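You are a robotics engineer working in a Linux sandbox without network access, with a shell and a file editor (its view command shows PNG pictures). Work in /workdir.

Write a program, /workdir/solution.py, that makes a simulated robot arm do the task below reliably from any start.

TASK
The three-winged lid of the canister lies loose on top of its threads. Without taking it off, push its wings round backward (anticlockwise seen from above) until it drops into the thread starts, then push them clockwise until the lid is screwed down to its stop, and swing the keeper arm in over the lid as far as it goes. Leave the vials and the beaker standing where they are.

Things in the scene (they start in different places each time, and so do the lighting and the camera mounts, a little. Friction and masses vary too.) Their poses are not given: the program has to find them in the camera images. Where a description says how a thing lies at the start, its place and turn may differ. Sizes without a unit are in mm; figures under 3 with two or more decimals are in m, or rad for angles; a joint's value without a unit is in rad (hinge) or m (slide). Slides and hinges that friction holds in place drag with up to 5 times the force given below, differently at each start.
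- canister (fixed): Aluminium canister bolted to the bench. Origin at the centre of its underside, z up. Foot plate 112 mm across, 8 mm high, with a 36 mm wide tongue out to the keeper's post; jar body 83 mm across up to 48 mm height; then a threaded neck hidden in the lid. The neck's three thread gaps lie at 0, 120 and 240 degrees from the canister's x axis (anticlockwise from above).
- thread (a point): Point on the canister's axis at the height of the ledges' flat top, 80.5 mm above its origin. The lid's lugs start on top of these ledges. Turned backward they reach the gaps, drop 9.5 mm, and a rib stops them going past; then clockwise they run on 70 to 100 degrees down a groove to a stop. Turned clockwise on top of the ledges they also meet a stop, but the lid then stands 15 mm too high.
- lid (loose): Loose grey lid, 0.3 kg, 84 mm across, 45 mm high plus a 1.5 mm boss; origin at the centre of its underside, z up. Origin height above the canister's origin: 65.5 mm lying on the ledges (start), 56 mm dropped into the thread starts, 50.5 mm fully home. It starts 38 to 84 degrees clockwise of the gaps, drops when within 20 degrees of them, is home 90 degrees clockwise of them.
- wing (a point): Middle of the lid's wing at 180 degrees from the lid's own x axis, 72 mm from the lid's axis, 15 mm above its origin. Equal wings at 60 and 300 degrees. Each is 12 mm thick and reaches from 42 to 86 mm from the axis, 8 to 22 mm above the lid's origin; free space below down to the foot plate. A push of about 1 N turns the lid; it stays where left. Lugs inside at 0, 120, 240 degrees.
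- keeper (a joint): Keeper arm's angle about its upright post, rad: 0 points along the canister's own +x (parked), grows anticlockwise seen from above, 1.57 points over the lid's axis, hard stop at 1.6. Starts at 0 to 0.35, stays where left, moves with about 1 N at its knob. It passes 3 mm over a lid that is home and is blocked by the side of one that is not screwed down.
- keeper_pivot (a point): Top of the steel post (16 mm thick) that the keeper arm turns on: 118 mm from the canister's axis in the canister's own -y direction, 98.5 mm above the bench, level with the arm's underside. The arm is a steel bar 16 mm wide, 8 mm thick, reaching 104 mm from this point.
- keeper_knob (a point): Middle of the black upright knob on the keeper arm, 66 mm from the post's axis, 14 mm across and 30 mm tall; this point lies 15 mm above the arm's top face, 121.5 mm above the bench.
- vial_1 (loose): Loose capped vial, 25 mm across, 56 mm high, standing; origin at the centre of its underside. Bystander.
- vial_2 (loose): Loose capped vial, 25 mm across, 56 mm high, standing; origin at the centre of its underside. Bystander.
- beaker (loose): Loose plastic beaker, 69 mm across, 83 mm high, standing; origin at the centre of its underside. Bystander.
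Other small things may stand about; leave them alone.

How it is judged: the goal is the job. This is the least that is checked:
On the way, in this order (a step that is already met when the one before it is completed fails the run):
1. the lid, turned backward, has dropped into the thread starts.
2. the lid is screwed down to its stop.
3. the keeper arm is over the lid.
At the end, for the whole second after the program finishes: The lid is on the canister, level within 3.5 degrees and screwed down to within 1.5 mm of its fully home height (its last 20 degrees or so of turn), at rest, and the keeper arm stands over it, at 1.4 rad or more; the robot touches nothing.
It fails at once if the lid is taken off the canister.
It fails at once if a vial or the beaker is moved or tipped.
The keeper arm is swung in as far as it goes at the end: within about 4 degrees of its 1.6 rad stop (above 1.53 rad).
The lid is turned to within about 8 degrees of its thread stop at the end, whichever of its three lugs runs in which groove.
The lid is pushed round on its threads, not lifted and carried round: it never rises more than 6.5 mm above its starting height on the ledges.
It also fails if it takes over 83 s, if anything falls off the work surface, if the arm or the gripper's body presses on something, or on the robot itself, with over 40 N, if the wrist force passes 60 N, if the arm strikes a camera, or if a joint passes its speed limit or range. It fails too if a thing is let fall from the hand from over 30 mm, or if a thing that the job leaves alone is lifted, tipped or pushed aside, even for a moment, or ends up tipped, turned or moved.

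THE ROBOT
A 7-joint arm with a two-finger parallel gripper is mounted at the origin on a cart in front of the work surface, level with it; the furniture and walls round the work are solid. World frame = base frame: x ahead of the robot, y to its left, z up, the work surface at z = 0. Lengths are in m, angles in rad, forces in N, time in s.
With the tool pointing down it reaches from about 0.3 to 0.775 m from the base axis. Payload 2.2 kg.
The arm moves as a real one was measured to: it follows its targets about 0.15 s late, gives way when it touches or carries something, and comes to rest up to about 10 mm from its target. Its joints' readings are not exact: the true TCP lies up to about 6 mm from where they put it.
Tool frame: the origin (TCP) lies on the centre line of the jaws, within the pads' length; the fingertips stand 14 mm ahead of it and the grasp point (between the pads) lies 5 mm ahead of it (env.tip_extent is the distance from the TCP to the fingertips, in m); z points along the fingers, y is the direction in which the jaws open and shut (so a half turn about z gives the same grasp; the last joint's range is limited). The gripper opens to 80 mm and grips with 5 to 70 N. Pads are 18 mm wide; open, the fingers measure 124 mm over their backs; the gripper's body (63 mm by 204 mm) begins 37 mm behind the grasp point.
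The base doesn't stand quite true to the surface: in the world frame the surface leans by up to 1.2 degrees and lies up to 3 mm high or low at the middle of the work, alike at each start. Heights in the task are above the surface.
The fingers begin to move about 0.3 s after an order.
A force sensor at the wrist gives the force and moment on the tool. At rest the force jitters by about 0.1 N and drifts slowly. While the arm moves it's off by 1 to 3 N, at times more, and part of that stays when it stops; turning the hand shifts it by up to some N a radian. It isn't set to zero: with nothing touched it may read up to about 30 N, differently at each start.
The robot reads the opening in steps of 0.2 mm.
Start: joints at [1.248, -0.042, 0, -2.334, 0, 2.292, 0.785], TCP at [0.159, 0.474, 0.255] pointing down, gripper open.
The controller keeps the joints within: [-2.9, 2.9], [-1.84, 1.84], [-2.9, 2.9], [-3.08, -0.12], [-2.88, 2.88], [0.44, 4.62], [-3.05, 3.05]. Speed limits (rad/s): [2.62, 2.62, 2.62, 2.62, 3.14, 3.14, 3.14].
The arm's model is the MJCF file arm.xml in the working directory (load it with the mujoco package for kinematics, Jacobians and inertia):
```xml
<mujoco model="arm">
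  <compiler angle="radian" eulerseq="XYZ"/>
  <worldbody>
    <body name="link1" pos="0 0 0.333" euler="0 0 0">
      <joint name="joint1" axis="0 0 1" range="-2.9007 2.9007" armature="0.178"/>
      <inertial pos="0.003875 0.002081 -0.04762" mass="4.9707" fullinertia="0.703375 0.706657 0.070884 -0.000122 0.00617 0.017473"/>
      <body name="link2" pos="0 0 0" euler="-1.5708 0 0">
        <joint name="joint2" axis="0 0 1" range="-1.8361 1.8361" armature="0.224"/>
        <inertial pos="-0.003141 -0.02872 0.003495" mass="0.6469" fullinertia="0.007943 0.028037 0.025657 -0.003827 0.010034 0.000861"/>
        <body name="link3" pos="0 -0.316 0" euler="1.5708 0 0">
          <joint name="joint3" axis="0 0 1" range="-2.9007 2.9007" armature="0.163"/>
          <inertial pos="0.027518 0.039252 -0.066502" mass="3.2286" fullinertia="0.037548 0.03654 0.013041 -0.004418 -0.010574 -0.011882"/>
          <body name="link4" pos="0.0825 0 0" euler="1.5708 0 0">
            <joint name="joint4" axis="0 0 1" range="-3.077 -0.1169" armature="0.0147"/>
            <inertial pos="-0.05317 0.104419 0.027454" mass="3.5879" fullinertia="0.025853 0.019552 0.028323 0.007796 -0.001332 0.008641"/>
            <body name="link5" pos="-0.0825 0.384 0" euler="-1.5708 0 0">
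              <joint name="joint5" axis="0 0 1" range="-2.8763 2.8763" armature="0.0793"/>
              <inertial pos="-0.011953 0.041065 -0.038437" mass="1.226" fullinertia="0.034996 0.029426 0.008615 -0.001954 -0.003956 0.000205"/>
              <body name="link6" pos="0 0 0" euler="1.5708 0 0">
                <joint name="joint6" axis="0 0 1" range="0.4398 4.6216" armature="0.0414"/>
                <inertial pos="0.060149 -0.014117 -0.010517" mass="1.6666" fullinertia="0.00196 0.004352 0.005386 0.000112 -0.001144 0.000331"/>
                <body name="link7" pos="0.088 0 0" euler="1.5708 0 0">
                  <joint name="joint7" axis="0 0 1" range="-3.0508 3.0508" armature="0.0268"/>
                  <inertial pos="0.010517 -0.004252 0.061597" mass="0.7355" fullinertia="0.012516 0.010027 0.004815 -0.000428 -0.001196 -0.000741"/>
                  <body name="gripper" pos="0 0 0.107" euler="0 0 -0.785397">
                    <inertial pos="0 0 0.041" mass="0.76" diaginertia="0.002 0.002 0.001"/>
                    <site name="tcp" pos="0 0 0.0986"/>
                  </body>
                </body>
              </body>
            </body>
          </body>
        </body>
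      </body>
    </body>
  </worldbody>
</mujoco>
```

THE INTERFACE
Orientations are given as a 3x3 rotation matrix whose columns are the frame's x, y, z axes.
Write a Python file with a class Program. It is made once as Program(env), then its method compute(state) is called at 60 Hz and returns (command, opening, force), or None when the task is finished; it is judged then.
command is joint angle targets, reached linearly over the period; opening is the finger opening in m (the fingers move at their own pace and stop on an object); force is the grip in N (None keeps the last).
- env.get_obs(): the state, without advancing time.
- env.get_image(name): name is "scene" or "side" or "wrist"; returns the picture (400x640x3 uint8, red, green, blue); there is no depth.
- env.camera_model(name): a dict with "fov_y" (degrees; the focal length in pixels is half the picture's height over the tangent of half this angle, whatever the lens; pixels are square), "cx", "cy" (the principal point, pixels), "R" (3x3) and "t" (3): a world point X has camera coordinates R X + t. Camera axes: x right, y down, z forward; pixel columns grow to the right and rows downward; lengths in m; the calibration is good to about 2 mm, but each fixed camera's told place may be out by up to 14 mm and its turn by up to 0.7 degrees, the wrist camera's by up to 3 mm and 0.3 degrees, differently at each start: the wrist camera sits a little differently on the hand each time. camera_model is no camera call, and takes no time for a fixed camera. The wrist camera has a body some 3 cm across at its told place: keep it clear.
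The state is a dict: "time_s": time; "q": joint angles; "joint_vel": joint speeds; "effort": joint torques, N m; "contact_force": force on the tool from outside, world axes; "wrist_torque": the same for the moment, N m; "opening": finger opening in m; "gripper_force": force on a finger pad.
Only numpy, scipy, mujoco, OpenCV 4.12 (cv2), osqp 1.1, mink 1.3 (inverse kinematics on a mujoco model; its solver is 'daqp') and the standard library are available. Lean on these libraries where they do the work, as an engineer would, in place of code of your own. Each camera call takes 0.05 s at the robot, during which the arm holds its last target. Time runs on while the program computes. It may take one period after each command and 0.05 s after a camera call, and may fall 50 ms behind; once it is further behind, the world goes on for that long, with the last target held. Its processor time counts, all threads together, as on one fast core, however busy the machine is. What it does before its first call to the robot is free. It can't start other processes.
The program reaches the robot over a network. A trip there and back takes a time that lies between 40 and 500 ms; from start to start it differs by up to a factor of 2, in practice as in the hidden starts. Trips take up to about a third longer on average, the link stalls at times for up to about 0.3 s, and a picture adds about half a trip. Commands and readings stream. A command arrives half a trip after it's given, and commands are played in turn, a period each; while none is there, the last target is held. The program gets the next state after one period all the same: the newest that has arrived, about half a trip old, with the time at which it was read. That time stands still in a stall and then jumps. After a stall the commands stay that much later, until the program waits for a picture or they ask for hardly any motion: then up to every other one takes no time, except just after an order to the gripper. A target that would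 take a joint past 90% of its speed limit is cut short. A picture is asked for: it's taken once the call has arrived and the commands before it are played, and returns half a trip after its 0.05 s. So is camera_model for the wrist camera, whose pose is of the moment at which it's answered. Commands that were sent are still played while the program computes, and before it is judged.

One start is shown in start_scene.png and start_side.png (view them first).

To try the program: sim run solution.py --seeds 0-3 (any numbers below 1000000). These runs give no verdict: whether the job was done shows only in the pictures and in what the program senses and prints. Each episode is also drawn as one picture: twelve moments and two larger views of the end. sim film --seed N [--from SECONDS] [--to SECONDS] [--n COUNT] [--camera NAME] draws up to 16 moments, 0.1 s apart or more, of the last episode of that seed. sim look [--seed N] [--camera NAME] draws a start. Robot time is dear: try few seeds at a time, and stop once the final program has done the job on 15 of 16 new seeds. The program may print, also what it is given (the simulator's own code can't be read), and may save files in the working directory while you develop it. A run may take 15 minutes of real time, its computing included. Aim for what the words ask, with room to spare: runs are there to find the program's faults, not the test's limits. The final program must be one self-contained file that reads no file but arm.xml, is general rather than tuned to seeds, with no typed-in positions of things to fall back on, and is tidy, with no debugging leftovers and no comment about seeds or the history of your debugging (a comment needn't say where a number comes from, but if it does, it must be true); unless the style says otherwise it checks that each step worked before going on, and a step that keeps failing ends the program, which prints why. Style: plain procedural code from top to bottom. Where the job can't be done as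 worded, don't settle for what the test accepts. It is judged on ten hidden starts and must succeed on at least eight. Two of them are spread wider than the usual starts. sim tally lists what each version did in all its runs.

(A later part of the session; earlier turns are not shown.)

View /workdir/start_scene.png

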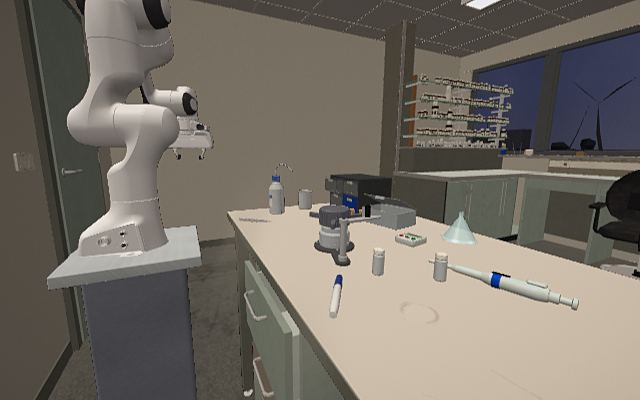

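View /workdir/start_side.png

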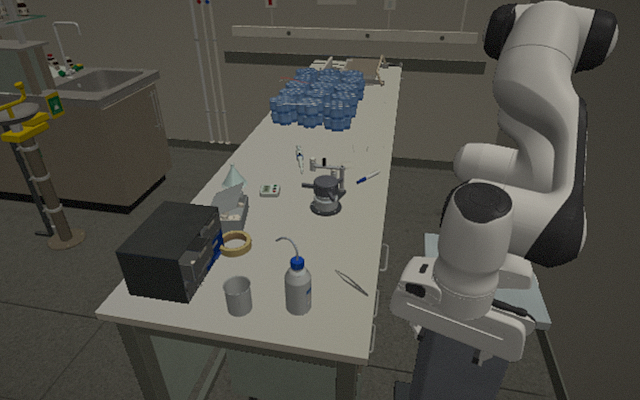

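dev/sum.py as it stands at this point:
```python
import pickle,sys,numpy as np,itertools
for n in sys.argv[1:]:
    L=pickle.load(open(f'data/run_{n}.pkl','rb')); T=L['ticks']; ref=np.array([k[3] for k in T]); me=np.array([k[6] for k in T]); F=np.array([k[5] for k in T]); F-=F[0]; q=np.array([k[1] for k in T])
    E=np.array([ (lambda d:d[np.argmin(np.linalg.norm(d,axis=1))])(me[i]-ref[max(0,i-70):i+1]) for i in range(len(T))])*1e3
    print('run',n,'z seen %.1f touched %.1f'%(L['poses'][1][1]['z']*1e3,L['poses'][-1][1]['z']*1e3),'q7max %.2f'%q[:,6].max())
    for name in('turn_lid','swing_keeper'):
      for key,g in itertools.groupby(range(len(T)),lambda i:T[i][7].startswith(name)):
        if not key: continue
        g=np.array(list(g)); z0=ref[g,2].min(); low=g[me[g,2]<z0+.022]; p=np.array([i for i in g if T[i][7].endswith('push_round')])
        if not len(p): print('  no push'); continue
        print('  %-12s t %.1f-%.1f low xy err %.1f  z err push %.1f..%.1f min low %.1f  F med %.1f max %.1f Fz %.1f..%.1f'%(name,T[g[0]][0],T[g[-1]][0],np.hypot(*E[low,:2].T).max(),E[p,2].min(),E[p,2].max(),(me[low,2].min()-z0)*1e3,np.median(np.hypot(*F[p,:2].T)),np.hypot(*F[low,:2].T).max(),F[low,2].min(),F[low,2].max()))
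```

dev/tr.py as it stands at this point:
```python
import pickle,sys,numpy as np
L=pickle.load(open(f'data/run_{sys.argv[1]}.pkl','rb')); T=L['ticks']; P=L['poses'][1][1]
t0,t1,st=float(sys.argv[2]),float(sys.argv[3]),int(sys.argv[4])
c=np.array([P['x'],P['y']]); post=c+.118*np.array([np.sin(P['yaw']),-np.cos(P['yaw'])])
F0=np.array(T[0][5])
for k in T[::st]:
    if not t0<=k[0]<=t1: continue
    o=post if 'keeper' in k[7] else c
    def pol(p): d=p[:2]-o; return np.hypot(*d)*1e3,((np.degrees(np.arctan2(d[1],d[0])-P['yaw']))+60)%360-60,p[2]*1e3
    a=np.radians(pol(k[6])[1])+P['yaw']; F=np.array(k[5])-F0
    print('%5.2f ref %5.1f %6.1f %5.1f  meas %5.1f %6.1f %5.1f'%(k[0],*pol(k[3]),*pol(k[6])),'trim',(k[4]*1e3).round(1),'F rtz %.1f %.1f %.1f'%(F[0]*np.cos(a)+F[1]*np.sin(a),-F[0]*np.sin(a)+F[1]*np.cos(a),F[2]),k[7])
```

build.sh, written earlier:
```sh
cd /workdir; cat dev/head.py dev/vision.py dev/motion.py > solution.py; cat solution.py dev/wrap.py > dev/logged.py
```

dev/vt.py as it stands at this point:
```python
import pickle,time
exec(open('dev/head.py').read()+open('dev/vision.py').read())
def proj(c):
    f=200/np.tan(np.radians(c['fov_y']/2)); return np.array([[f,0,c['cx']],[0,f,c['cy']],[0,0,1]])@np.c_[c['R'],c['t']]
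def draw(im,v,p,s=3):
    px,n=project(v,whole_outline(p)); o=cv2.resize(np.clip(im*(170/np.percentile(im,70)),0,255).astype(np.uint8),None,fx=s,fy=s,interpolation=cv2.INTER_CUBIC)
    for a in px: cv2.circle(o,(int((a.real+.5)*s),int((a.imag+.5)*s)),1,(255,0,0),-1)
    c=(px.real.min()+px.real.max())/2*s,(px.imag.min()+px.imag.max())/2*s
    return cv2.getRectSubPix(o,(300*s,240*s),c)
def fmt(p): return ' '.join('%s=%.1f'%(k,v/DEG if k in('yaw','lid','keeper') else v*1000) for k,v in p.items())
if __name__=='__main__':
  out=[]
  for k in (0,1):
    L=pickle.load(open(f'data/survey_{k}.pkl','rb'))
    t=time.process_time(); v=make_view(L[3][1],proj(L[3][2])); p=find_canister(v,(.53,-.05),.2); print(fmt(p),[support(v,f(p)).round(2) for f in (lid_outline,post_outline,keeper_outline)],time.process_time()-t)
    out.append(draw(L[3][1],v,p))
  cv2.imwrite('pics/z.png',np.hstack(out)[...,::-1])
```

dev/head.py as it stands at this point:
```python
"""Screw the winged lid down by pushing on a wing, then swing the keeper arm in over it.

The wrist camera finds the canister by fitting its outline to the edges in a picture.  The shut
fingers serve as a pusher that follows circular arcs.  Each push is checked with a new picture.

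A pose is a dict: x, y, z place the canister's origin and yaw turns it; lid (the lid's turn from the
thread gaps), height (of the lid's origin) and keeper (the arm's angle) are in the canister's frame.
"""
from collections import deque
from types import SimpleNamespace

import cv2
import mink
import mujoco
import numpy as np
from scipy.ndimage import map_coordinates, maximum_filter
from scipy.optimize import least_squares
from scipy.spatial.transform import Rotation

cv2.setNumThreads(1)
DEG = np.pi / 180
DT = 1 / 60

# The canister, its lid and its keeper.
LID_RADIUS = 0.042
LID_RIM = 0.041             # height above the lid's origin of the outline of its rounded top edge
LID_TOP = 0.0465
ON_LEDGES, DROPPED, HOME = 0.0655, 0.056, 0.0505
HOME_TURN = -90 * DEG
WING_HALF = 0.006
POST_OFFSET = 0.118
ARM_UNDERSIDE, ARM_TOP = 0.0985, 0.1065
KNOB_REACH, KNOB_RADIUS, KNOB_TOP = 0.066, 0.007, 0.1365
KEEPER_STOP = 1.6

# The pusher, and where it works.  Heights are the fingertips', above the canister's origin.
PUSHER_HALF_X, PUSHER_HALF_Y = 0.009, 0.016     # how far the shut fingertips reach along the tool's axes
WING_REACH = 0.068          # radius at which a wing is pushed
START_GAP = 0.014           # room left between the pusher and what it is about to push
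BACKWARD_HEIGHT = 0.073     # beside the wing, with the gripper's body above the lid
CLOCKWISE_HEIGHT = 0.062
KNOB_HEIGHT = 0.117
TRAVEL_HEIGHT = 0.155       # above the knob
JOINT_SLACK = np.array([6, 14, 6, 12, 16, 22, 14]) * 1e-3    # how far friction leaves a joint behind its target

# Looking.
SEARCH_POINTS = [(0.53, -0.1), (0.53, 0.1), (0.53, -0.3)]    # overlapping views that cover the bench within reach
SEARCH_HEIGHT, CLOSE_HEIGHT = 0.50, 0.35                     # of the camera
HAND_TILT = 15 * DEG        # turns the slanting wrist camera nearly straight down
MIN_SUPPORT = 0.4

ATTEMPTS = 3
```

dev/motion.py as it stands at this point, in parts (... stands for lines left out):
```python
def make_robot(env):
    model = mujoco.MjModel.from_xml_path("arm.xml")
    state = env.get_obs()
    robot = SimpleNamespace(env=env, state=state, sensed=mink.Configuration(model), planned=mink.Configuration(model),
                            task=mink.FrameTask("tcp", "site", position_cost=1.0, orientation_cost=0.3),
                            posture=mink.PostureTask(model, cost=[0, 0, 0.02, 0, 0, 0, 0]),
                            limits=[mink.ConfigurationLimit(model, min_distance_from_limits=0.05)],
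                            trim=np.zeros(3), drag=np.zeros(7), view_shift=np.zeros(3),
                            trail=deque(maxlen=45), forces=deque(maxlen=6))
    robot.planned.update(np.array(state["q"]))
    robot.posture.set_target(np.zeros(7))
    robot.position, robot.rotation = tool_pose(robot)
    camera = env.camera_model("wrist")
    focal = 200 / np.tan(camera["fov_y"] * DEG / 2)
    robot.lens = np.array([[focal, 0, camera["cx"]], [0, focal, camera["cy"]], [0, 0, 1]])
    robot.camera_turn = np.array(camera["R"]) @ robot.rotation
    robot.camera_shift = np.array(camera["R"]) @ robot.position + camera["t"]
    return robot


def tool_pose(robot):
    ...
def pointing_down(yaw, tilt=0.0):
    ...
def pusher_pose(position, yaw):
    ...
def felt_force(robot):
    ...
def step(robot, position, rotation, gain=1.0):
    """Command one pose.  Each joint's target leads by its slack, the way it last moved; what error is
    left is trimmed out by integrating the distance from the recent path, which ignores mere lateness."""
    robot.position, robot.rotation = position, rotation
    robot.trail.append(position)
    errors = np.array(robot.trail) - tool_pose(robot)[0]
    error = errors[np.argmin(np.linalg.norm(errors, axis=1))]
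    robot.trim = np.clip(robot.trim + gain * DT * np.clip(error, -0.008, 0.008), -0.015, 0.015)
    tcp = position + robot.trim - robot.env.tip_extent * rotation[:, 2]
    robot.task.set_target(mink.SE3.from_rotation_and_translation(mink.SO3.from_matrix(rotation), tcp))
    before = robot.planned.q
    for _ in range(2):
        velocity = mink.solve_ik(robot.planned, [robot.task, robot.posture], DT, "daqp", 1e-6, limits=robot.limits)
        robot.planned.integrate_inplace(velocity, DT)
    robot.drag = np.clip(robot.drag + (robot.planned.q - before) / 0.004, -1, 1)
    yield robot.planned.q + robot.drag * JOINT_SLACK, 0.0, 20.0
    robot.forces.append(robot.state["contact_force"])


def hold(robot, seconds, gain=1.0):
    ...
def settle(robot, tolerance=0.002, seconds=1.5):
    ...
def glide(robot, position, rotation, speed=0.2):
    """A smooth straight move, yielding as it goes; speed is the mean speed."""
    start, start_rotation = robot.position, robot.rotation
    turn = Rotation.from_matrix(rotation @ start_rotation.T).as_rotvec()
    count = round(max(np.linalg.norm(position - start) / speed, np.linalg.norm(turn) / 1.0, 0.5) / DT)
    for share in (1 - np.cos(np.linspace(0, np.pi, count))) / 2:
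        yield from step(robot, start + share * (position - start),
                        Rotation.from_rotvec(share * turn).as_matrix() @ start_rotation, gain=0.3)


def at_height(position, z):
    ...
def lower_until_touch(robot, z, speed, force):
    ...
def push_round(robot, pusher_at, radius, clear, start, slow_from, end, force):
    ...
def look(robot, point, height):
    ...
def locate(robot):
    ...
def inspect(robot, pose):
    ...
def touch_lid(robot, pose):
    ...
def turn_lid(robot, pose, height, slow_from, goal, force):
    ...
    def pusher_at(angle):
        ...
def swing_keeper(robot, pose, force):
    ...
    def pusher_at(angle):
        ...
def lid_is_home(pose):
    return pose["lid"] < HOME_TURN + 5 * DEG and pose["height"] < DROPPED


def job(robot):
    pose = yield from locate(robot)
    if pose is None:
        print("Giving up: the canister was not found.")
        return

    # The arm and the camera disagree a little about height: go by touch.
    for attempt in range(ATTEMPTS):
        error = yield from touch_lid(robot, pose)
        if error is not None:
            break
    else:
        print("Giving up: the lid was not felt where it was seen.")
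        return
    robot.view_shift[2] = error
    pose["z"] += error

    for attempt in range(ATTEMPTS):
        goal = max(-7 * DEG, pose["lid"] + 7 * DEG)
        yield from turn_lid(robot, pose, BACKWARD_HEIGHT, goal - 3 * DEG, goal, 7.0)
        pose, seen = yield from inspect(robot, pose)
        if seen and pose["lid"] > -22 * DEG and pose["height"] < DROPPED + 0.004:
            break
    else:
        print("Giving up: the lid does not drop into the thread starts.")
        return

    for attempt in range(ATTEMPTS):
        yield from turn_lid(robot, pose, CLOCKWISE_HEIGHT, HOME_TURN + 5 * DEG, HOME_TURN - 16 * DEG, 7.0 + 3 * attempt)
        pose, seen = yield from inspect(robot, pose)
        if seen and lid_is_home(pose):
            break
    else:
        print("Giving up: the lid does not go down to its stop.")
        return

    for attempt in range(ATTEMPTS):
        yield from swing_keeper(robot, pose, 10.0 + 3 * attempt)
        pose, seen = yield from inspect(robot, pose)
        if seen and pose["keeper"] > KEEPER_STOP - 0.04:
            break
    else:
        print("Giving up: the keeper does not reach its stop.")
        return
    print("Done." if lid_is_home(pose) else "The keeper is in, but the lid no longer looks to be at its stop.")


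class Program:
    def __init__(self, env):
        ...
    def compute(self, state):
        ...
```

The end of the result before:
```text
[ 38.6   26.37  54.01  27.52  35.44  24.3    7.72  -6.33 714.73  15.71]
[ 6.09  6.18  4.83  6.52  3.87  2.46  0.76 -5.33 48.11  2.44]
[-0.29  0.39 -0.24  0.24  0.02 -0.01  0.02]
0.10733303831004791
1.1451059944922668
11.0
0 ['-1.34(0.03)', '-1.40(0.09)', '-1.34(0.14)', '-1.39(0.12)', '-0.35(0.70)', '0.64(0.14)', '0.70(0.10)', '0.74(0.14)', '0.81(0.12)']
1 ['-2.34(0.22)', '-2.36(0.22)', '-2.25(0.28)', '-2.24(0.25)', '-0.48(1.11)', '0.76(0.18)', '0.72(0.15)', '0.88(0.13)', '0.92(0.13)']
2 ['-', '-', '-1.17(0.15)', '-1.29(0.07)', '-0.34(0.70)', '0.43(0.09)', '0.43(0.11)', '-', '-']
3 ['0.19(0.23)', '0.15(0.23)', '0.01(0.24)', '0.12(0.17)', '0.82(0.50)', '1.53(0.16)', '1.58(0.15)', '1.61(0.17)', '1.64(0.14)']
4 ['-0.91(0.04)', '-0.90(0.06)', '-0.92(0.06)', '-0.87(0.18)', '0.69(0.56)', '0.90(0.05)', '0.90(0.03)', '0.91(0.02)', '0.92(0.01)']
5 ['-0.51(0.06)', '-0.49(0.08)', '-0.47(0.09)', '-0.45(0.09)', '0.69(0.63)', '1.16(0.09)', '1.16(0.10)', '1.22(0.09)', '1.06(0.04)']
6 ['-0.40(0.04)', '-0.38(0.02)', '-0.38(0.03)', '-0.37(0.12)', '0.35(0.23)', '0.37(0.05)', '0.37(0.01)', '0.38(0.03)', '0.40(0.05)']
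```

```bash
cd /workdir; python - <<'E'
s=open('dev/head.py').read()
a=s.index('JOINT_SLACK'); b=s.index('\n',a)
s=s[:a]+'''
# The arm's drives, fitted to its recorded torques: springs and dampers at the joints and at the flange,
# and dry friction (N m, taken a little low so that making up for it does not overshoot).
JOINT_STIFFNESS, FLANGE_STIFFNESS = np.diag([39, 27, 54, 27, 35, 24, 8]), np.diag([710] * 3 + [16] * 3)
JOINT_DAMPING, FLANGE_DAMPING = np.diag([6, 6, 5, 6.5, 4, 2.5, 0.8]), np.diag([43] * 3 + [2.4] * 3)
JOINT_FRICTION = np.array([0.9, 1.35, 0.7, 0.65, 0.8, 0.72, 0.33])'''+s[b:]
open('dev/head.py','w').write(s)
s=open('dev/motion.py').read()
s=s.replace('''    """Command one pose.  Each joint's target leads by its slack, the way it last moved; what error is
    left is trimmed out by integrating the distance from the recent path, which ignores mere lateness."""''',
'''    """Command one pose.  Sag is trimmed out by integrating the distance from the recent path,
    which ignores mere lateness."""''')
s=s.replace('''    robot.drag = np.clip(robot.drag + (robot.planned.q - before) / 0.004, -1, 1)
    yield robot.planned.q + robot.drag * JOINT_SLACK, 0.0, 20.0''','''    yield robot.planned.q + lead(robot, robot.planned.q - before), 0.0, 20.0''')
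s=s.replace('''def step(''','''def lead(robot, change):
    """How far the joint targets must run ahead for the drives' springs to overcome friction and damping."""
    robot.drag = np.clip(robot.drag + change / 0.002, -1, 1)
    robot.speed += 0.3 * (change / DT - robot.speed)
    jacobian = robot.planned.get_frame_jacobian("gripper", "body")
    stiffness = JOINT_STIFFNESS + jacobian.T @ FLANGE_STIFFNESS @ jacobian
    damping = JOINT_DAMPING + jacobian.T @ FLANGE_DAMPING @ jacobian
    return np.linalg.solve(stiffness, JOINT_FRICTION * robot.drag + 0.7 * damping @ robot.speed)


def step(''')
s=s.replace("drag=np.zeros(7), ","drag=np.zeros(7), speed=np.zeros(7), ")
s=s.replace('''pose["height"] < DROPPED\n''','''pose["height"] < (HOME + ON_LEDGES) / 2\n''')
open('dev/motion.py','w').write(s)
E
sh dev/build.sh; sim run dev/logged.py --seeds 114;  python dev/sum.py 3; python dev/tr.py 3 6 50 15
```

```text
seed 114: ran (45.87 s, 0.33 s of it while the program computed)
  peaks (forces smoothed over 0.04 s; joint_speed as a share of its limit): {'wrist_N': 12.21, 'joint_speed': 0.62}
  printed:
      t=4.1 x=495.2 y=-185.5 z=1.8 yaw=11.3 lid=-60.2 height=65.5 keeper=17.6 [0.79, 0.76, 0.65]
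      t=6.1 x=495.8 y=-180.4 z=0.6 yaw=11.3 lid=-59.9 height=65.5 keeper=18.0 [0.92, 0.83, 0.8]
      t=20.4 x=496.2 y=-181.3 z=1.7 yaw=11.0 lid=-3.5 height=57.3 keeper=18.8 [0.91, 0.84, 0.78]
    Lid at -3.5 deg and 57.3 mm, keeper at 0.328 rad.
      t=34.2 x=496.2 y=-180.5 z=1.7 yaw=11.0 lid=-88.8 height=52.1 keeper=18.1 [0.91, 0.81, 0.78]
    Lid at -88.8 deg and 52.1 mm, keeper at 0.316 rad.
      t=44.4 x=496.8 y=-180.8 z=1.7 yaw=11.2 lid=-89.0 height=53.0 keeper=91.4 [0.82, 0.81, 0.81]
    Lid at -89.0 deg and 53.0 mm, keeper at 1.595 rad.
    Done.
    log 3
seed 114 drawn, picture: /workdir/pics/film_6_114.png
1 run
run 3 z seen 1.7 touched 1.7 q7max 2.08
  turn_lid     t 9.8-18.3 low xy err 4.1  z err push -2.1..0.4 min low -2.1  F med 0.5 max 1.7 Fz -1.2..0.4
  turn_lid     t 20.4-32.0 low xy err 3.5  z err push -1.2..0.9 min low -1.2  F med 0.9 max 10.8 Fz -1.1..1.7
  swing_keeper t 34.2-42.8 low xy err 3.5  z err push -1.7..1.3 min low -3.4  F med 4.2 max 12.4 Fz -2.7..1.9
 6.26 ref  60.4  149.9 239.1  meas  58.6  152.1 233.5 trim [0.1 0.6 1.8] F rtz 0.2 0.3 -0.3 touch_lid/glide
 6.51 ref  51.0  149.9 221.2  meas  58.0  152.3 234.1 trim [0.1 0.7 1.9] F rtz 0.5 0.6 -0.0 touch_lid/glide
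 6.76 ref  34.4  149.9 189.7  meas  52.8  148.3 222.0 trim [0.2 0.8 1.9] F rtz 0.5 0.7 0.0 touch_lid/glide
 7.01 ref  16.4  149.9 155.7  meas  35.6  146.8 186.9 trim [0.2 0.6 2. ] F rtz 0.6 1.1 -0.3 touch_lid/glide
 7.26 ref   3.5  149.9 131.3  meas  15.6  143.6 150.4 trim [0.3 0.4 2.1] F rtz -0.4 0.3 0.1 touch_lid/glide
 7.50 ref   0.0  -11.3 124.6  meas   2.3  109.8 126.2 trim [0.4 0.2 2.1] F rtz -0.4 0.3 -0.8 touch_lid/settle
 7.76 ref   0.0  -11.3 124.3  meas   3.1    1.9 120.3 trim [0.  0.  2.7] F rtz -0.6 -0.1 -0.1 touch_lid/lower_until_touch
 8.01 ref   0.0  -11.3 121.8  meas   3.3   -0.5 120.7 trim [0.  0.  2.7] F rtz -0.8 -0.1 -0.6 touch_lid/lower_until_touch
 8.26 ref   0.0  -11.3 119.3  meas   3.2    0.2 120.6 trim [0.  0.  2.7] F rtz -0.5 0.1 -0.3 touch_lid/lower_until_touch
 8.51 ref   0.0  -11.3 116.8  meas   2.3   17.2 119.7 trim [0.  0.  2.7] F rtz -0.5 0.1 -0.4 touch_lid/lower_until_touch
 8.76 ref   0.0  -11.3 114.3  meas   1.9   32.0 117.5 trim [0.  0.  2.7] F rtz -0.3 0.4 -0.1 touch_lid/lower_until_touch
 9.01 ref   0.0  -11.3 111.8  meas   1.9   32.8 114.8 trim [0.  0.  2.7] F rtz -0.4 0.1 -0.2 touch_lid/lower_until_touch
 9.26 ref   0.0  -11.3 111.8  meas   1.9   31.5 113.7 trim [-0.  -0.   2.7] F rtz -1.1 1.2 2.8 touch_lid/glide
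 9.51 ref   0.0  -11.3 138.2  meas   1.9   29.9 113.9 trim [-0.1 -0.1  2.7] F rtz -0.7 0.5 0.0 touch_lid/glide
 9.75 ref   0.0  -11.3 155.6  meas   2.6    9.0 132.6 trim [-0.3 -0.2  2.7] F rtz -0.5 -0.3 -0.6 turn_lid/push_round/glide
10.01 ref  35.8   89.7 156.2  meas   1.9   27.1 164.5 trim [-0.4 -0.3  2.5] F rtz 0.0 0.4 1.3 turn_lid/push_round/glide
10.27 ref  68.0   89.7 156.7  meas  32.8   92.0 152.5 trim [-0.3 -0.3  2.3] F rtz -0.6 0.5 -1.2 turn_lid/push_round/settle
10.51 ref  68.0   89.7 156.7  meas  80.7   88.6 156.6 trim [-0.4 -1.   3.1] F rtz 2.7 0.9 -0.1 turn_lid/push_round/settle
10.76 ref  68.0   89.7 156.7  meas  71.1   91.6 159.3 trim [ 0.1 -2.6  2.6] F rtz -0.2 1.0 -0.3 turn_lid/push_round/settle
11.01 ref  68.0   89.7 156.7  meas  66.6   93.0 159.2 trim [ 0.9 -2.6  1.9] F rtz 0.1 0.6 -0.2 turn_lid/push_round/settle
11.26 ref  68.0   89.7 156.7  meas  65.2   90.6 156.1 trim [ 1.4 -1.9  1.7] F rtz 0.1 0.3 -0.2 turn_lid/push_round/settle
11.51 ref  68.0   89.7 155.9  meas  65.5   89.7 155.5 trim [ 1.4 -1.4  1.9] F rtz -0.0 0.5 -0.1 turn_lid/push_round/glide
11.76 ref  68.0   89.7 147.6  meas  66.0   89.5 155.5 trim [ 1.3 -1.2  1.9] F rtz -0.0 0.5 -0.0 turn_lid/push_round/glide
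12.01 ref  68.0   89.7 131.9  meas  66.2   89.6 148.6 trim [ 1.3 -1.1  1.9] F rtz -0.1 0.7 0.3 turn_lid/push_round/glide
12.26 ref  68.0   89.7 112.4  meas  67.1   90.6 131.4 trim [ 1.3 -1.   1.9] F rtz -0.0 0.3 -0.4 turn_lid/push_round/glide
12.51 ref  68.0   89.7  93.7  meas  67.3   90.4 111.5 trim [ 1.3 -0.9  1.9] F rtz -0.0 0.5 0.1 turn_lid/push_round/glide
12.76 ref  68.0   89.7  80.1  meas  67.7   90.7  92.0 trim [ 1.4 -0.9  1.9] F rtz -0.4 0.2 0.1 turn_lid/push_round/glide
13.01 ref  68.0   89.7  74.7  meas  67.6   90.3  78.4 trim [ 1.5 -0.8  1.9] F rtz 0.3 0.5 -0.2 turn_lid/push_round/glide
13.26 ref  68.0   91.9  74.7  meas  67.2   89.5  72.7 trim [ 1.5 -0.7  2.1] F rtz 0.1 0.6 -0.5 turn_lid/push_round
13.51 ref  68.0   98.0  74.7  meas  67.7   90.5  72.7 trim [ 1.4 -0.5  2.6] F rtz -0.3 0.1 -0.2 turn_lid/push_round
13.77 ref  68.0  104.3  74.7  meas  67.4   98.1  74.3 trim [ 1.4 -0.5  2.9] F rtz -0.0 0.0 -0.3 turn_lid/push_round
14.01 ref  68.0  110.6  74.7  meas  67.5  103.8  75.2 trim [ 1.3 -0.3  2.9] F rtz 0.4 -0.3 0.2 turn_lid/push_round
14.26 ref  68.0  116.9  74.7  meas  67.5  110.1  75.0 trim [ 1.2 -0.2  2.8] F rtz 0.3 -0.6 0.4 turn_lid/push_round
14.51 ref  68.0  123.2  74.7  meas  67.6  116.5  74.9 trim [ 1.2 -0.2  2.7] F rtz 0.1 -0.2 -0.2 turn_lid/push_round
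14.76 ref  68.0  129.5  74.7  meas  67.7  123.0  74.8 trim [ 1.1 -0.1  2.7] F rtz 0.5 -0.4 -0.5 turn_lid/push_round
15.01 ref  68.0  135.9  74.7  meas  67.8  129.2  74.8 trim [ 1.1 -0.   2.6] F rtz 0.1 -0.3 0.2 turn_lid/push_round
15.26 ref  68.0  142.2  74.7  meas  68.0  135.4  74.8 trim [1.1 0.  2.6] F rtz 0.4 -0.4 -0.5 turn_lid/push_round
15.51 ref  68.0  148.5  74.7  meas  68.6  141.9  74.3 trim [1.1 0.  2.7] F rtz 0.6 0.2 -1.0 turn_lid/push_round
15.75 ref  68.0  154.2  74.7  meas  68.3  147.9  74.6 trim [ 1.2 -0.   2.7] F rtz 0.5 -0.2 -0.2 turn_lid/push_round
16.01 ref  68.0  154.6  74.7  meas  68.7  154.1  74.6 trim [ 1.2 -0.   2.7] F rtz 0.9 -0.3 -0.6 turn_lid/push_round/hold
16.26 ref  67.9  154.3  74.7  meas  68.8  155.0  74.6 trim [ 1.2 -0.   2.7] F rtz 0.5 -0.1 -0.3 turn_lid/push_round/glide
16.51 ref  66.6  145.1  74.7  meas  68.8  154.8  74.6 trim [1.3 0.  2.7] F rtz 0.5 0.3 -0.6 turn_lid/push_round/glide
16.76 ref  67.5  133.1  74.7  meas  66.3  143.8  75.9 trim [1.3 0.  2.7] F rtz 0.1 0.3 -0.2 turn_lid/push_round/glide
17.01 ref  68.0  131.0  75.8  meas  68.3  129.8  75.3 trim [1.3 0.  2.6] F rtz 0.8 -0.4 -0.0 turn_lid/push_round/glide
17.26 ref  68.0  131.0  87.6  meas  68.5  128.2  75.3 trim [ 1.2 -0.2  2.6] F rtz 0.3 0.6 -0.8 turn_lid/push_round/glide
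17.50 ref  68.0  131.0 108.6  meas  67.6  127.8  87.0 trim [ 1.  -0.4  2.6] F rtz 0.3 0.2 -0.9 turn_lid/push_round/glide
17.76 ref  68.0  131.0 132.0  meas  67.4  127.6 111.8 trim [ 0.8 -0.6  2.6] F rtz 0.0 0.4 -0.4 turn_lid/push_round/glide
18.01 ref  68.0  131.0 150.0  meas  68.0  128.1 136.3 trim [ 0.6 -0.8  2.6] F rtz 0.2 0.3 -0.7 turn_lid/push_round/glide
18.26 ref  68.0  131.0 156.7  meas  68.4  129.1 154.0 trim [ 0.5 -1.   2.6] F rtz 0.3 0.3 -0.3 turn_lid/push_round/glide
18.51 ref  67.4  132.1 163.7  meas  68.4  129.8 159.1 trim [ 0.4 -1.1  2.6] F rtz 0.8 0.6 -0.8 inspect/look/glide
18.76 ref  65.8  135.4 184.1  meas  65.7  132.4 163.1 trim [ 0.3 -1.2  2.6] F rtz -0.2 0.5 -1.1 inspect/look/glide
19.01 ref  64.1  139.8 210.0  meas  62.8  136.0 186.1 trim [ 0.2 -1.   2.6] F rtz 0.5 0.2 0.1 inspect/look/glide
19.26 ref  63.0  143.7 231.7  meas  63.2  141.1 214.2 trim [ 0.1 -0.9  2.6] F rtz 0.2 -0.1 -0.6 inspect/look/glide
19.51 ref  62.6  145.3 240.7  meas  63.1  145.2 235.6 trim [ 0.1 -0.9  2.6] F rtz 0.6 0.7 0.1 inspect/look/glide
19.76 ref  62.6  145.3 240.7  meas  62.9  146.8 243.4 trim [ 0.1 -0.9  2.6] F rtz 0.4 0.4 -0.4 inspect/look/hold
20.01 ref  62.6  145.3 240.7  meas  63.9  146.8 242.4 trim [ 0.1 -0.9  2.6] F rtz 0.2 0.5 -0.5 inspect/look/hold
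20.46 ref  60.8  148.9 235.5  meas  63.9  146.8 242.4 trim [ 0.2 -0.9  2.6] F rtz 0.2 0.5 -0.4 turn_lid/push_round/glide
20.72 ref  59.4  192.3 180.2  meas  63.7  149.3 237.6 trim [ 0.3 -0.8  2.5] F rtz 1.4 -0.7 1.7 turn_lid/push_round/glide
20.97 ref  68.3  207.4 156.7  meas  66.4  194.0 181.0 trim [ 1.  -0.5  2.3] F rtz -0.3 0.2 0.2 turn_lid/push_round/settle
21.22 ref  68.3  207.4 156.7  meas  70.3  215.9 139.9 trim [1.  1.  3.4] F rtz 1.2 0.2 -1.4 turn_lid/push_round/settle
21.47 ref  68.3  207.4 156.7  meas  64.7  212.3 156.4 trim [-0.9  2.3  4.9] F rtz 0.2 0.5 0.2 turn_lid/push_round/settle
21.72 ref  68.3  207.4 156.7  meas  67.4  203.9 161.2 trim [-1.3  2.   4.2] F rtz 0.2 -0.3 -0.1 turn_lid/push_round/settle
21.97 ref  68.3  207.4 156.7  meas  67.9  203.3 160.6 trim [-0.7  1.   3.2] F rtz 0.3 0.0 -0.3 turn_lid/push_round/settle
22.21 ref  68.3  207.4 156.7  meas  67.4  204.1 158.3 trim [-0.   0.   2.5] F rtz 0.1 0.1 -0.3 turn_lid/push_round/settle
22.46 ref  68.3  207.4 154.5  meas  67.5  206.9 156.7 trim [ 0.  -0.3  2.4] F rtz 0.3 -0.2 -0.2 turn_lid/push_round/glide
22.72 ref  68.3  207.4 144.7  meas  68.3  207.5 155.3 trim [ 0.  -0.3  2.4] F rtz 0.1 -0.1 0.3 turn_lid/push_round/glide
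22.97 ref  68.3  207.4 128.8  meas  68.3  207.2 144.4 trim [-0.  -0.3  2.4] F rtz -0.1 -0.1 -0.2 turn_lid/push_round/glide
23.22 ref  68.3  207.4 109.6  meas  68.6  206.5 127.2 trim [ 0.  -0.3  2.4] F rtz 0.5 0.1 -0.3 turn_lid/push_round/glide
23.47 ref  68.3  207.4  90.5  meas  68.5  206.4 107.6 trim [ 0.1 -0.3  2.4] F rtz 0.8 0.0 -0.9 turn_lid/push_round/glide
23.72 ref  68.3  207.4  74.9  meas  68.7  206.0  88.1 trim [ 0.2 -0.4  2.4] F rtz 0.6 -0.0 -0.1 turn_lid/push_round/glide
23.97 ref  68.3  207.4  65.6  meas  68.2  206.7  73.1 trim [ 0.3 -0.5  2.4] F rtz 0.3 -0.3 -0.3 turn_lid/push_round/glide
24.22 ref  68.3  207.1  63.7  meas  68.0  207.1  64.0 trim [ 0.3 -0.5  2.4] F rtz 0.4 -0.3 -0.5 turn_lid/push_round
24.47 ref  68.2  203.0  63.7  meas  67.9  207.4  62.8 trim [ 0.2 -0.6  2.6] F rtz 0.5 -0.3 -0.3 turn_lid/push_round
24.72 ref  68.1  196.6  63.7  meas  68.7  203.6  62.8 trim [ 0.3 -0.6  2.9] F rtz 0.3 0.5 -0.4 turn_lid/push_round
24.97 ref  68.0  190.3  63.7  meas  67.6  195.8  64.1 trim [ 0.2 -0.6  2.9] F rtz 0.3 0.1 -0.4 turn_lid/push_round
25.22 ref  67.8  184.0  63.7  meas  67.7  190.1  64.4 trim [ 0.1 -0.6  2.7] F rtz 0.1 0.8 -0.1 turn_lid/push_round
25.47 ref  67.7  177.7  63.7  meas  67.5  183.9  64.2 trim [ 0.1 -0.7  2.6] F rtz -0.1 0.6 -0.8 turn_lid/push_round
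25.72 ref  67.6  171.3  63.7  meas  67.7  177.3  63.8 trim [ 0.  -0.7  2.5] F rtz 0.3 0.4 0.1 turn_lid/push_round
25.97 ref  67.5  165.0  63.7  meas  68.1  171.0  63.6 trim [ 0.1 -0.6  2.5] F rtz 1.1 0.6 -0.4 turn_lid/push_round
26.12 ref  67.4  158.6  63.7  meas  68.2  166.9  63.6 trim [ 0.2 -0.6  2.5] F rtz 0.4 1.2 -0.6 turn_lid/push_round
26.47 ref  67.3  152.2  63.7  meas  68.1  160.5  63.9 trim [ 0.4 -0.7  2.5] F rtz 0.8 0.5 -0.3 turn_lid/push_round
26.72 ref  67.3  145.8  63.7  meas  68.0  158.0  63.7 trim [ 0.5 -0.7  2.5] F rtz 0.5 1.4 -0.2 turn_lid/push_round
26.97 ref  67.2  139.4  63.7  meas  67.7  150.5  63.6 trim [ 0.6 -0.8  2.5] F rtz 0.9 1.1 0.1 turn_lid/push_round
27.22 ref  67.1  133.0  63.7  meas  67.9  144.4  63.6 trim [ 0.7 -0.8  2.5] F rtz 0.5 1.4 -0.5 turn_lid/push_round
27.47 ref  67.1  126.6  63.7  meas  67.8  138.0  64.3 trim [ 0.9 -1.   2.5] F rtz 1.0 0.7 -0.7 turn_lid/push_round
27.73 ref  67.0  120.2  63.7  meas  67.3  131.0  64.3 trim [ 1.  -1.   2.3] F rtz 0.4 0.3 -0.4 turn_lid/push_round
27.97 ref  67.0  113.8  63.7  meas  66.8  125.0  64.0 trim [ 0.9 -1.   2.2] F rtz 0.1 0.8 -0.5 turn_lid/push_round
28.21 ref  67.0  109.8  63.7  meas  66.6  118.8  63.9 trim [ 0.9 -1.   2.2] F rtz 0.3 1.3 -0.5 turn_lid/push_round
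28.47 ref  67.0  107.7  63.7  meas  66.6  112.2  63.9 trim [ 0.9 -1.   2.2] F rtz 0.4 0.8 -0.1 turn_lid/push_round
28.72 ref  67.0  105.5  63.7  meas  66.6  109.0  63.6 trim [ 0.9 -0.9  2.2] F rtz 0.3 0.9 -0.1 turn_lid/push_round
28.97 ref  67.0  103.4  63.7  meas  66.5  107.7  63.7 trim [ 0.9 -0.9  2.2] F rtz 0.0 1.6 -0.0 turn_lid/push_round
29.22 ref  67.0  101.3  63.7  meas  66.5  107.2  63.7 trim [ 0.8 -0.9  2.2] F rtz 0.2 3.6 0.4 turn_lid/push_round
29.47 ref  67.0   99.1  63.7  meas  66.7  106.9  63.7 trim [ 0.9 -0.8  2.2] F rtz 0.3 5.3 0.9 turn_lid/push_round
29.72 ref  67.0   97.0  63.7  meas  66.9  106.7  63.6 trim [ 1.1 -0.7  2.2] F rtz 0.2 7.2 1.0 turn_lid/push_round
29.97 ref  66.2  100.5  63.7  meas  67.2  106.5  63.3 trim [ 1.4 -0.5  2.2] F rtz 0.5 8.8 1.2 turn_lid/push_round/glide
30.22 ref  65.8  113.5  63.7  meas  67.4  106.4  63.0 trim [ 1.6 -0.6  2.3] F rtz 0.8 10.6 1.4 turn_lid/push_round/glide
30.47 ref  67.0  120.5  63.7  meas  66.7  107.3  63.1 trim [ 1.7 -0.7  2.3] F rtz 1.1 1.6 0.9 turn_lid/push_round/glide
30.72 ref  67.0  120.5  68.9  meas  65.9  116.3  62.8 trim [ 1.7 -0.7  2.3] F rtz 0.7 0.6 -0.3 turn_lid/push_round/glide
30.97 ref  67.0  120.5  84.7  meas  66.1  122.1  63.8 trim [ 1.7 -0.6  2.4] F rtz 0.4 0.6 -0.4 turn_lid/push_round/glide
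31.21 ref  67.0  120.5 107.0  meas  64.7  121.4  69.5 trim [ 1.7 -0.5  2.4] F rtz 0.5 0.5 -0.8 turn_lid/push_round/glide
31.47 ref  67.0  120.5 130.2  meas  63.4  120.8  89.1 trim [ 1.6 -0.3  2.4] F rtz 0.5 0.7 -0.7 turn_lid/push_round/glide
31.72 ref  67.0  120.5 148.2  meas  63.7  121.1 113.7 trim [ 1.4 -0.   2.4] F rtz 0.3 0.2 -0.1 turn_lid/push_round/glide
31.96 ref  67.0  120.5 156.5  meas  64.3  121.5 136.3 trim [1.3 0.2 2.4] F rtz 0.5 0.6 0.2 turn_lid/push_round/glide
32.22 ref  66.5  121.6 160.7  meas  65.0  121.7 153.4 trim [1.3 0.4 2.4] F rtz 0.3 0.5 -0.4 inspect/look/glide
32.47 ref  64.6  126.3 177.2  meas  65.4  121.7 158.5 trim [1.3 0.5 2.4] F rtz 0.2 0.3 -0.3 inspect/look/glide
32.72 ref  62.7  133.5 201.2  meas  64.8  121.5 161.4 trim [1.2 0.6 2.4] F rtz 0.6 0.0 -0.9 inspect/look/glide
32.98 ref  61.9  140.8 224.4  meas  62.3  125.3 182.4 trim [1.  0.6 2.4] F rtz 0.1 0.1 -0.8 inspect/look/glide
33.22 ref  61.9  145.3 238.6  meas  61.3  134.1 208.5 trim [0.8 0.6 2.4] F rtz 0.7 0.5 -0.4 inspect/look/glide
33.47 ref  61.9  146.0 240.7  meas  61.9  141.7 231.1 trim [0.8 0.5 2.3] F rtz 0.6 0.8 0.3 inspect/look/hold
33.72 ref  61.9  146.0 240.7  meas  62.1  145.5 242.5 trim [0.8 0.5 2.3] F rtz 0.8 0.4 -0.4 inspect/look/hold
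33.97 ref  61.9  146.0 240.7  meas  62.9  145.7 242.1 trim [0.8 0.5 2.3] F rtz 0.3 0.3 -0.3 inspect/look/hold
34.44 ref 149.2  107.2 235.5  meas 162.0  108.7 242.0 trim [0.8 0.5 2.3] F rtz 0.1 0.3 -0.3 swing_keeper/push_round/glide
34.69 ref 111.2  100.5 218.3  meas 150.9  107.1 238.2 trim [0.8 0.5 2.2] F rtz 0.8 0.6 0.4 swing_keeper/push_round/glide
34.93 ref  64.8   78.9 194.7  meas 110.5  100.1 220.3 trim [0.7 0.5 2. ] F rtz -0.2 1.6 0.2 swing_keeper/push_round/glide
35.19 ref  48.0   25.3 172.4  meas  61.3   74.0 192.2 trim [0.7 0.4 1.9] F rtz -0.1 -0.0 -1.3 swing_keeper/push_round/glide
35.44 ref  62.5   -5.4 158.7  meas  49.0   32.9 170.8 trim [0.7 0.3 2. ] F rtz -0.6 1.0 0.1 swing_keeper/push_round/glide
35.69 ref  65.8   -8.5 156.7  meas  60.7   -2.4 161.1 trim [0.6 0.2 2. ] F rtz 0.0 -0.4 -0.1 swing_keeper/push_round/settle
35.94 ref  65.8   -8.5 151.4  meas  69.2  -10.5 152.1 trim [0.4 0.2 2.1] F rtz -0.7 0.2 -0.4 swing_keeper/push_round/glide
36.19 ref  65.8   -8.5 133.1  meas  69.1  -10.5 152.1 trim [0.2 0.4 2.1] F rtz -0.4 0.2 0.0 swing_keeper/push_round/glide
36.43 ref  65.8   -8.5 119.5  meas  64.2   -8.2 139.7 trim [0.1 0.5 2.1] F rtz -0.8 0.2 0.1 swing_keeper/push_round/glide
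36.69 ref  65.8   -8.5 118.7  meas  63.4   -7.8 118.9 trim [0.6 0.3 2.1] F rtz -0.4 -0.4 -0.6 swing_keeper/push_round/settle
36.93 ref  65.8   -8.5 118.7  meas  64.2   -8.1 116.0 trim [1.1 0.2 2.7] F rtz -1.0 0.1 -0.3 swing_keeper/push_round/settle
37.19 ref  65.8   -7.2 118.7  meas  66.4   -9.2 118.3 trim [1.2 0.3 3.1] F rtz -0.7 0.2 0.1 swing_keeper/push_round
37.44 ref  65.7   -1.3 118.7  meas  66.9   -9.2 118.9 trim [1.  0.5 3.1] F rtz -0.6 -0.3 -0.2 swing_keeper/push_round
37.69 ref  65.7    5.2 118.7  meas  67.9   -2.3 118.3 trim [0.6 0.5 3.1] F rtz -0.2 -0.1 -0.5 swing_keeper/push_round
37.94 ref  65.7   11.8 118.7  meas  67.2    5.0 119.2 trim [0.1 0.4 3.1] F rtz -0.7 -0.4 -0.2 swing_keeper/push_round
38.19 ref  65.7   18.3 118.7  meas  67.9    7.4 119.3 trim [-0.4  0.2  3. ] F rtz 1.3 -3.7 -1.0 swing_keeper/push_round
38.44 ref  65.7   24.9 118.7  meas  68.1   13.8 119.4 trim [-0.9  0.   2.9] F rtz 1.1 -3.9 -0.7 swing_keeper/push_round
38.69 ref  65.7   31.4 118.7  meas  68.3   20.4 119.5 trim [-1.5 -0.3  2.7] F rtz 1.2 -2.8 -0.6 swing_keeper/push_round
38.94 ref  65.6   38.0 118.7  meas  68.5   26.9 119.6 trim [-2.1 -0.6  2.5] F rtz 1.9 -3.9 -0.6 swing_keeper/push_round
39.19 ref  65.6   44.5 118.7  meas  68.6   33.5 119.8 trim [-2.6 -1.1  2.2] F rtz 2.9 -3.6 0.2 swing_keeper/push_round
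39.44 ref  65.7   51.0 118.7  meas  68.6   40.2 119.9 trim [-3.1 -1.7  1.9] F rtz 3.6 -3.1 0.2 swing_keeper/push_round
39.69 ref  65.7   57.6 118.7  meas  68.6   47.0 120.0 trim [-3.5 -2.3  1.6] F rtz 3.8 -3.4 0.7 swing_keeper/push_round
39.94 ref  65.7   64.1 118.7  meas  68.2   53.8 120.0 trim [-3.9 -2.9  1.3] F rtz 2.9 -3.1 1.5 swing_keeper/push_round
40.19 ref  65.7   70.7 118.7  meas  68.1   60.5 120.1 trim [-4.1 -3.5  1. ] F rtz 3.5 -2.7 1.4 swing_keeper/push_round
40.44 ref  65.7   76.9 118.7  meas  66.0   67.7 119.3 trim [-4.2 -3.8  0.8] F rtz 3.0 -2.8 1.1 swing_keeper/push_round
40.69 ref  65.7   79.5 118.7  meas  65.6   74.6 119.3 trim [-4.2 -3.8  0.7] F rtz 3.2 -3.2 1.1 swing_keeper/push_round
40.94 ref  65.7   81.7 118.7  meas  65.6   77.5 119.3 trim [-4.2 -3.7  0.7] F rtz 3.4 -4.6 1.6 swing_keeper/push_round
41.19 ref  65.7   83.9 118.7  meas  65.9   77.6 119.4 trim [-4.2 -3.8  0.6] F rtz 4.3 -6.6 1.1 swing_keeper/push_round
41.44 ref  65.8   86.1 118.7  meas  66.2   77.6 119.4 trim [-4.3 -3.8  0.6] F rtz 4.0 -8.4 0.2 swing_keeper/push_round
41.69 ref  64.9   82.5 118.7  meas  66.6   77.7 119.5 trim [-4.5 -3.8  0.5] F rtz 4.6 -10.5 -0.0 swing_keeper/push_round/glide
41.95 ref  64.5   69.3 118.7  meas  66.6   77.4 119.5 trim [-4.6 -4.   0.5] F rtz 2.6 -6.6 0.9 swing_keeper/push_round/glide
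42.19 ref  65.7   62.1 118.7  meas  63.6   75.2 118.8 trim [-4.6 -4.1  0.4] F rtz -0.8 0.5 0.4 swing_keeper/push_round/glide
42.44 ref  65.7   62.1 130.6  meas  61.9   64.5 117.2 trim [-4.6 -3.9  0.5] F rtz -0.2 -0.4 0.0 swing_keeper/push_round/glide
42.69 ref  65.7   62.1 152.5  meas  62.5   63.5 119.9 trim [-4.6 -3.7  0.6] F rtz -0.4 0.2 -1.2 swing_keeper/push_round/glide
42.95 ref  61.9  295.9 160.5  meas  68.4  294.5 148.5 trim [-4.4 -3.5  0.6] F rtz 0.7 -0.7 0.3 inspect/look/glide
43.19 ref  17.3  245.1 195.7  meas  66.9  293.8 160.4 trim [-4.3 -3.2  0.5] F rtz 0.7 0.1 0.5 inspect/look/glide
43.44 ref  52.6  148.1 234.1  meas  38.3  281.7 172.3 trim [-4.  -3.1  0.6] F rtz 2.0 0.2 -1.9 inspect/look/glide
43.69 ref  62.2  145.3 240.7  meas  43.9  154.4 229.2 trim [-4.  -3.1  0.7] F rtz 1.3 -0.6 0.6 inspect/look/hold
43.94 ref  62.2  145.3 240.7  meas  78.4  147.0 250.5 trim [-4.  -3.1  0.7] F rtz 0.6 0.4 0.4 inspect/look/hold
44.20 ref  62.2  145.3 240.7  meas  73.8  147.4 242.5 trim [-4.  -3.1  0.7] F rtz 0.2 0.5 -0.3 inspect/look/hold
```

```bash
cd /workdir; python - <<'E'
s=open('dev/motion.py').read()
s=s.replace('''    count = round(max(np.linalg.norm(position - start) / speed, np.linalg.norm(turn) / 1.0, 0.5) / DT)
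    for share in (1 - np.cos(np.linspace(0, np.pi, count))) / 2:''','''    length, angle = np.linalg.norm(position - start), np.linalg.norm(turn)
    seconds = max(length / speed, 3.8 * np.sqrt(length), 1.3 * np.sqrt(angle), 0.3)
    for share in (1 - np.cos(np.linspace(0, np.pi, round(seconds / DT)))) / 2:''')
s=s.replace('"""A smooth straight move, yielding as it goes; speed is the mean speed."""','"""A straight move at no more than the given mean speed, accelerating gently so that the arm does not swing."""')
open('dev/motion.py','w').write(s)
E
sh dev/build.sh; for s in 106 23 43 108; do sim run dev/logged.py --seeds $s | grep -v -e drawn -e '1 run' -e printed -e 'Lid at'; done; python dev/sum.py 4 5 6 7
```

```text
seed 106: ran (48.41 s, 0.31 s of it while the program computed)
  peaks (forces smoothed over 0.04 s; joint_speed as a share of its limit): {'wrist_N': 13.39, 'joint_speed': 0.54}
      t=4.1 x=547.7 y=-259.9 z=2.2 yaw=10.6 lid=-66.0 height=65.5 keeper=19.1 [0.8, 0.54, 0.71]
      t=6.9 x=548.5 y=-254.3 z=1.1 yaw=10.6 lid=-65.5 height=65.5 keeper=19.7 [0.9, 0.84, 0.8]
      t=21.9 x=548.7 y=-255.3 z=0.3 yaw=10.7 lid=-3.3 height=57.0 keeper=20.5 [0.92, 0.85, 0.8]
      t=35.1 x=548.9 y=-254.3 z=0.3 yaw=10.4 lid=-88.9 height=52.2 keeper=19.9 [0.92, 0.84, 0.79]
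      t=47.0 x=548.8 y=-254.4 z=0.3 yaw=10.6 lid=-88.9 height=52.9 keeper=91.4 [0.87, 0.86, 0.77]
    Done.
    log 4
seed 23: ran (47.04 s, 0.26 s of it while the program computed)
  peaks (forces smoothed over 0.04 s; joint_speed as a share of its limit): {'wrist_N': 13.51, 'joint_speed': 0.42}
      t=4.0 x=533.4 y=55.5 z=3.1 yaw=17.9 lid=-45.0 height=65.5 keeper=18.7 [0.7, 0.63, 0.76]
      t=6.8 x=533.4 y=64.2 z=6.9 yaw=18.4 lid=-44.9 height=65.5 keeper=18.3 [0.93, 0.72, 0.7]
      t=21.6 x=534.6 y=63.6 z=3.9 yaw=17.9 lid=-2.6 height=56.5 keeper=19.7 [0.9, 0.86, 0.75]
      t=34.5 x=534.4 y=64.3 z=3.9 yaw=17.8 lid=-88.5 height=51.7 keeper=19.3 [0.91, 0.82, 0.77]
      t=45.6 x=534.1 y=64.3 z=3.9 yaw=18.1 lid=-88.8 height=52.7 keeper=91.7 [0.86, 0.81, 0.84]
    Done.
    log 5
seed 43: ran (49.1 s, 0.27 s of it while the program computed)
  peaks (forces smoothed over 0.04 s; joint_speed as a share of its limit): {'wrist_N': 13.32, 'joint_speed': 0.56}
      t=4.2 x=431.8 y=-298.1 z=3.9 yaw=19.7 lid=-72.6 height=65.5 keeper=7.4 [0.83, 0.69, 0.71]
      t=7.1 x=432.8 y=-293.1 z=2.4 yaw=18.5 lid=-71.1 height=65.5 keeper=8.5 [0.91, 0.89, 0.63]
      t=22.5 x=433.5 y=-293.5 z=1.5 yaw=18.3 lid=-1.8 height=57.7 keeper=9.0 [0.9, 0.88, 0.62]
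      t=35.6 x=433.3 y=-293.0 z=1.5 yaw=18.4 lid=-88.7 height=52.3 keeper=8.7 [0.91, 0.88, 0.72]
      t=47.7 x=433.1 y=-293.1 z=1.5 yaw=18.7 lid=-88.9 height=53.1 keeper=91.3 [0.87, 0.88, 0.81]
    Done.
    log 6
seed 108: ran (46.34 s, 0.31 s of it while the program computed)
  peaks (forces smoothed over 0.04 s; joint_speed as a share of its limit): {'wrist_N': 13.47, 'joint_speed': 0.5}
      t=4.1 x=616.0 y=-78.7 z=2.9 yaw=-9.5 lid=-42.4 height=65.5 keeper=9.4 [0.78, 0.76, 0.76]
      t=6.6 x=617.3 y=-71.0 z=-0.0 yaw=-9.0 lid=-42.8 height=65.5 keeper=8.7 [0.9, 0.74, 0.8]
      t=20.4 x=616.7 y=-72.2 z=1.2 yaw=-8.9 lid=-5.0 height=55.8 keeper=9.1 [0.88, 0.87, 0.74]
      t=33.4 x=618.0 y=-71.5 z=1.2 yaw=-9.5 lid=-88.7 height=52.0 keeper=8.9 [0.92, 0.87, 0.76]
      t=44.9 x=617.9 y=-71.4 z=1.2 yaw=-9.4 lid=-88.8 height=52.4 keeper=91.6 [0.87, 0.81, 0.81]
    Done.
    log 7
run 4 z seen 0.3 touched 0.3 q7max 2.00
  turn_lid     t 11.0-19.6 low xy err 2.8  z err push -1.1..0.5 min low -1.1  F med 0.7 max 1.4 Fz -0.9..1.5
  turn_lid     t 21.9-32.8 low xy err 3.2  z err push -0.9..1.2 min low -1.4  F med 0.8 max 9.7 Fz -0.7..2.0
  swing_keeper t 35.1-44.7 low xy err 5.8  z err push -1.6..0.7 min low -3.0  F med 1.9 max 13.4 Fz -1.7..1.4
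run 5 z seen 3.9 touched 3.9 q7max 2.41
  turn_lid     t 11.5-19.5 low xy err 2.3  z err push -1.2..0.7 min low -1.2  F med 0.7 max 1.6 Fz -1.0..1.0
  turn_lid     t 21.6-32.2 low xy err 2.8  z err push -1.3..0.8 min low -1.4  F med 1.1 max 8.9 Fz -0.7..1.8
  swing_keeper t 34.5-43.3 low xy err 4.1  z err push -3.3..1.8 min low -3.3  F med 4.4 max 13.8 Fz -1.4..2.7
run 6 z seen 1.5 touched 1.5 q7max 1.83
  turn_lid     t 11.3-20.2 low xy err 2.9  z err push -1.5..1.0 min low -1.5  F med 0.5 max 1.6 Fz -0.7..0.7
  turn_lid     t 22.5-33.3 low xy err 3.0  z err push -1.2..1.0 min low -1.2  F med 1.0 max 9.4 Fz -1.0..1.6
  swing_keeper t 35.6-45.3 low xy err 3.8  z err push -1.7..1.1 min low -3.1  F med 4.1 max 13.2 Fz -1.9..2.7
run 7 z seen 1.2 touched 1.2 q7max 2.35
  turn_lid     t 10.8-18.1 low xy err 2.7  z err push -1.2..0.3 min low -1.2  F med 0.6 max 1.4 Fz -0.8..0.6
  turn_lid     t 20.4-31.1 low xy err 2.8  z err push -0.9..1.2 min low -1.9  F med 0.8 max 8.8 Fz -1.1..2.0
  swing_keeper t 33.4-42.6 low xy err 5.3  z err push -3.2..2.0 min low -3.8  F med 4.9 max 13.4 Fz -1.3..3.4
```

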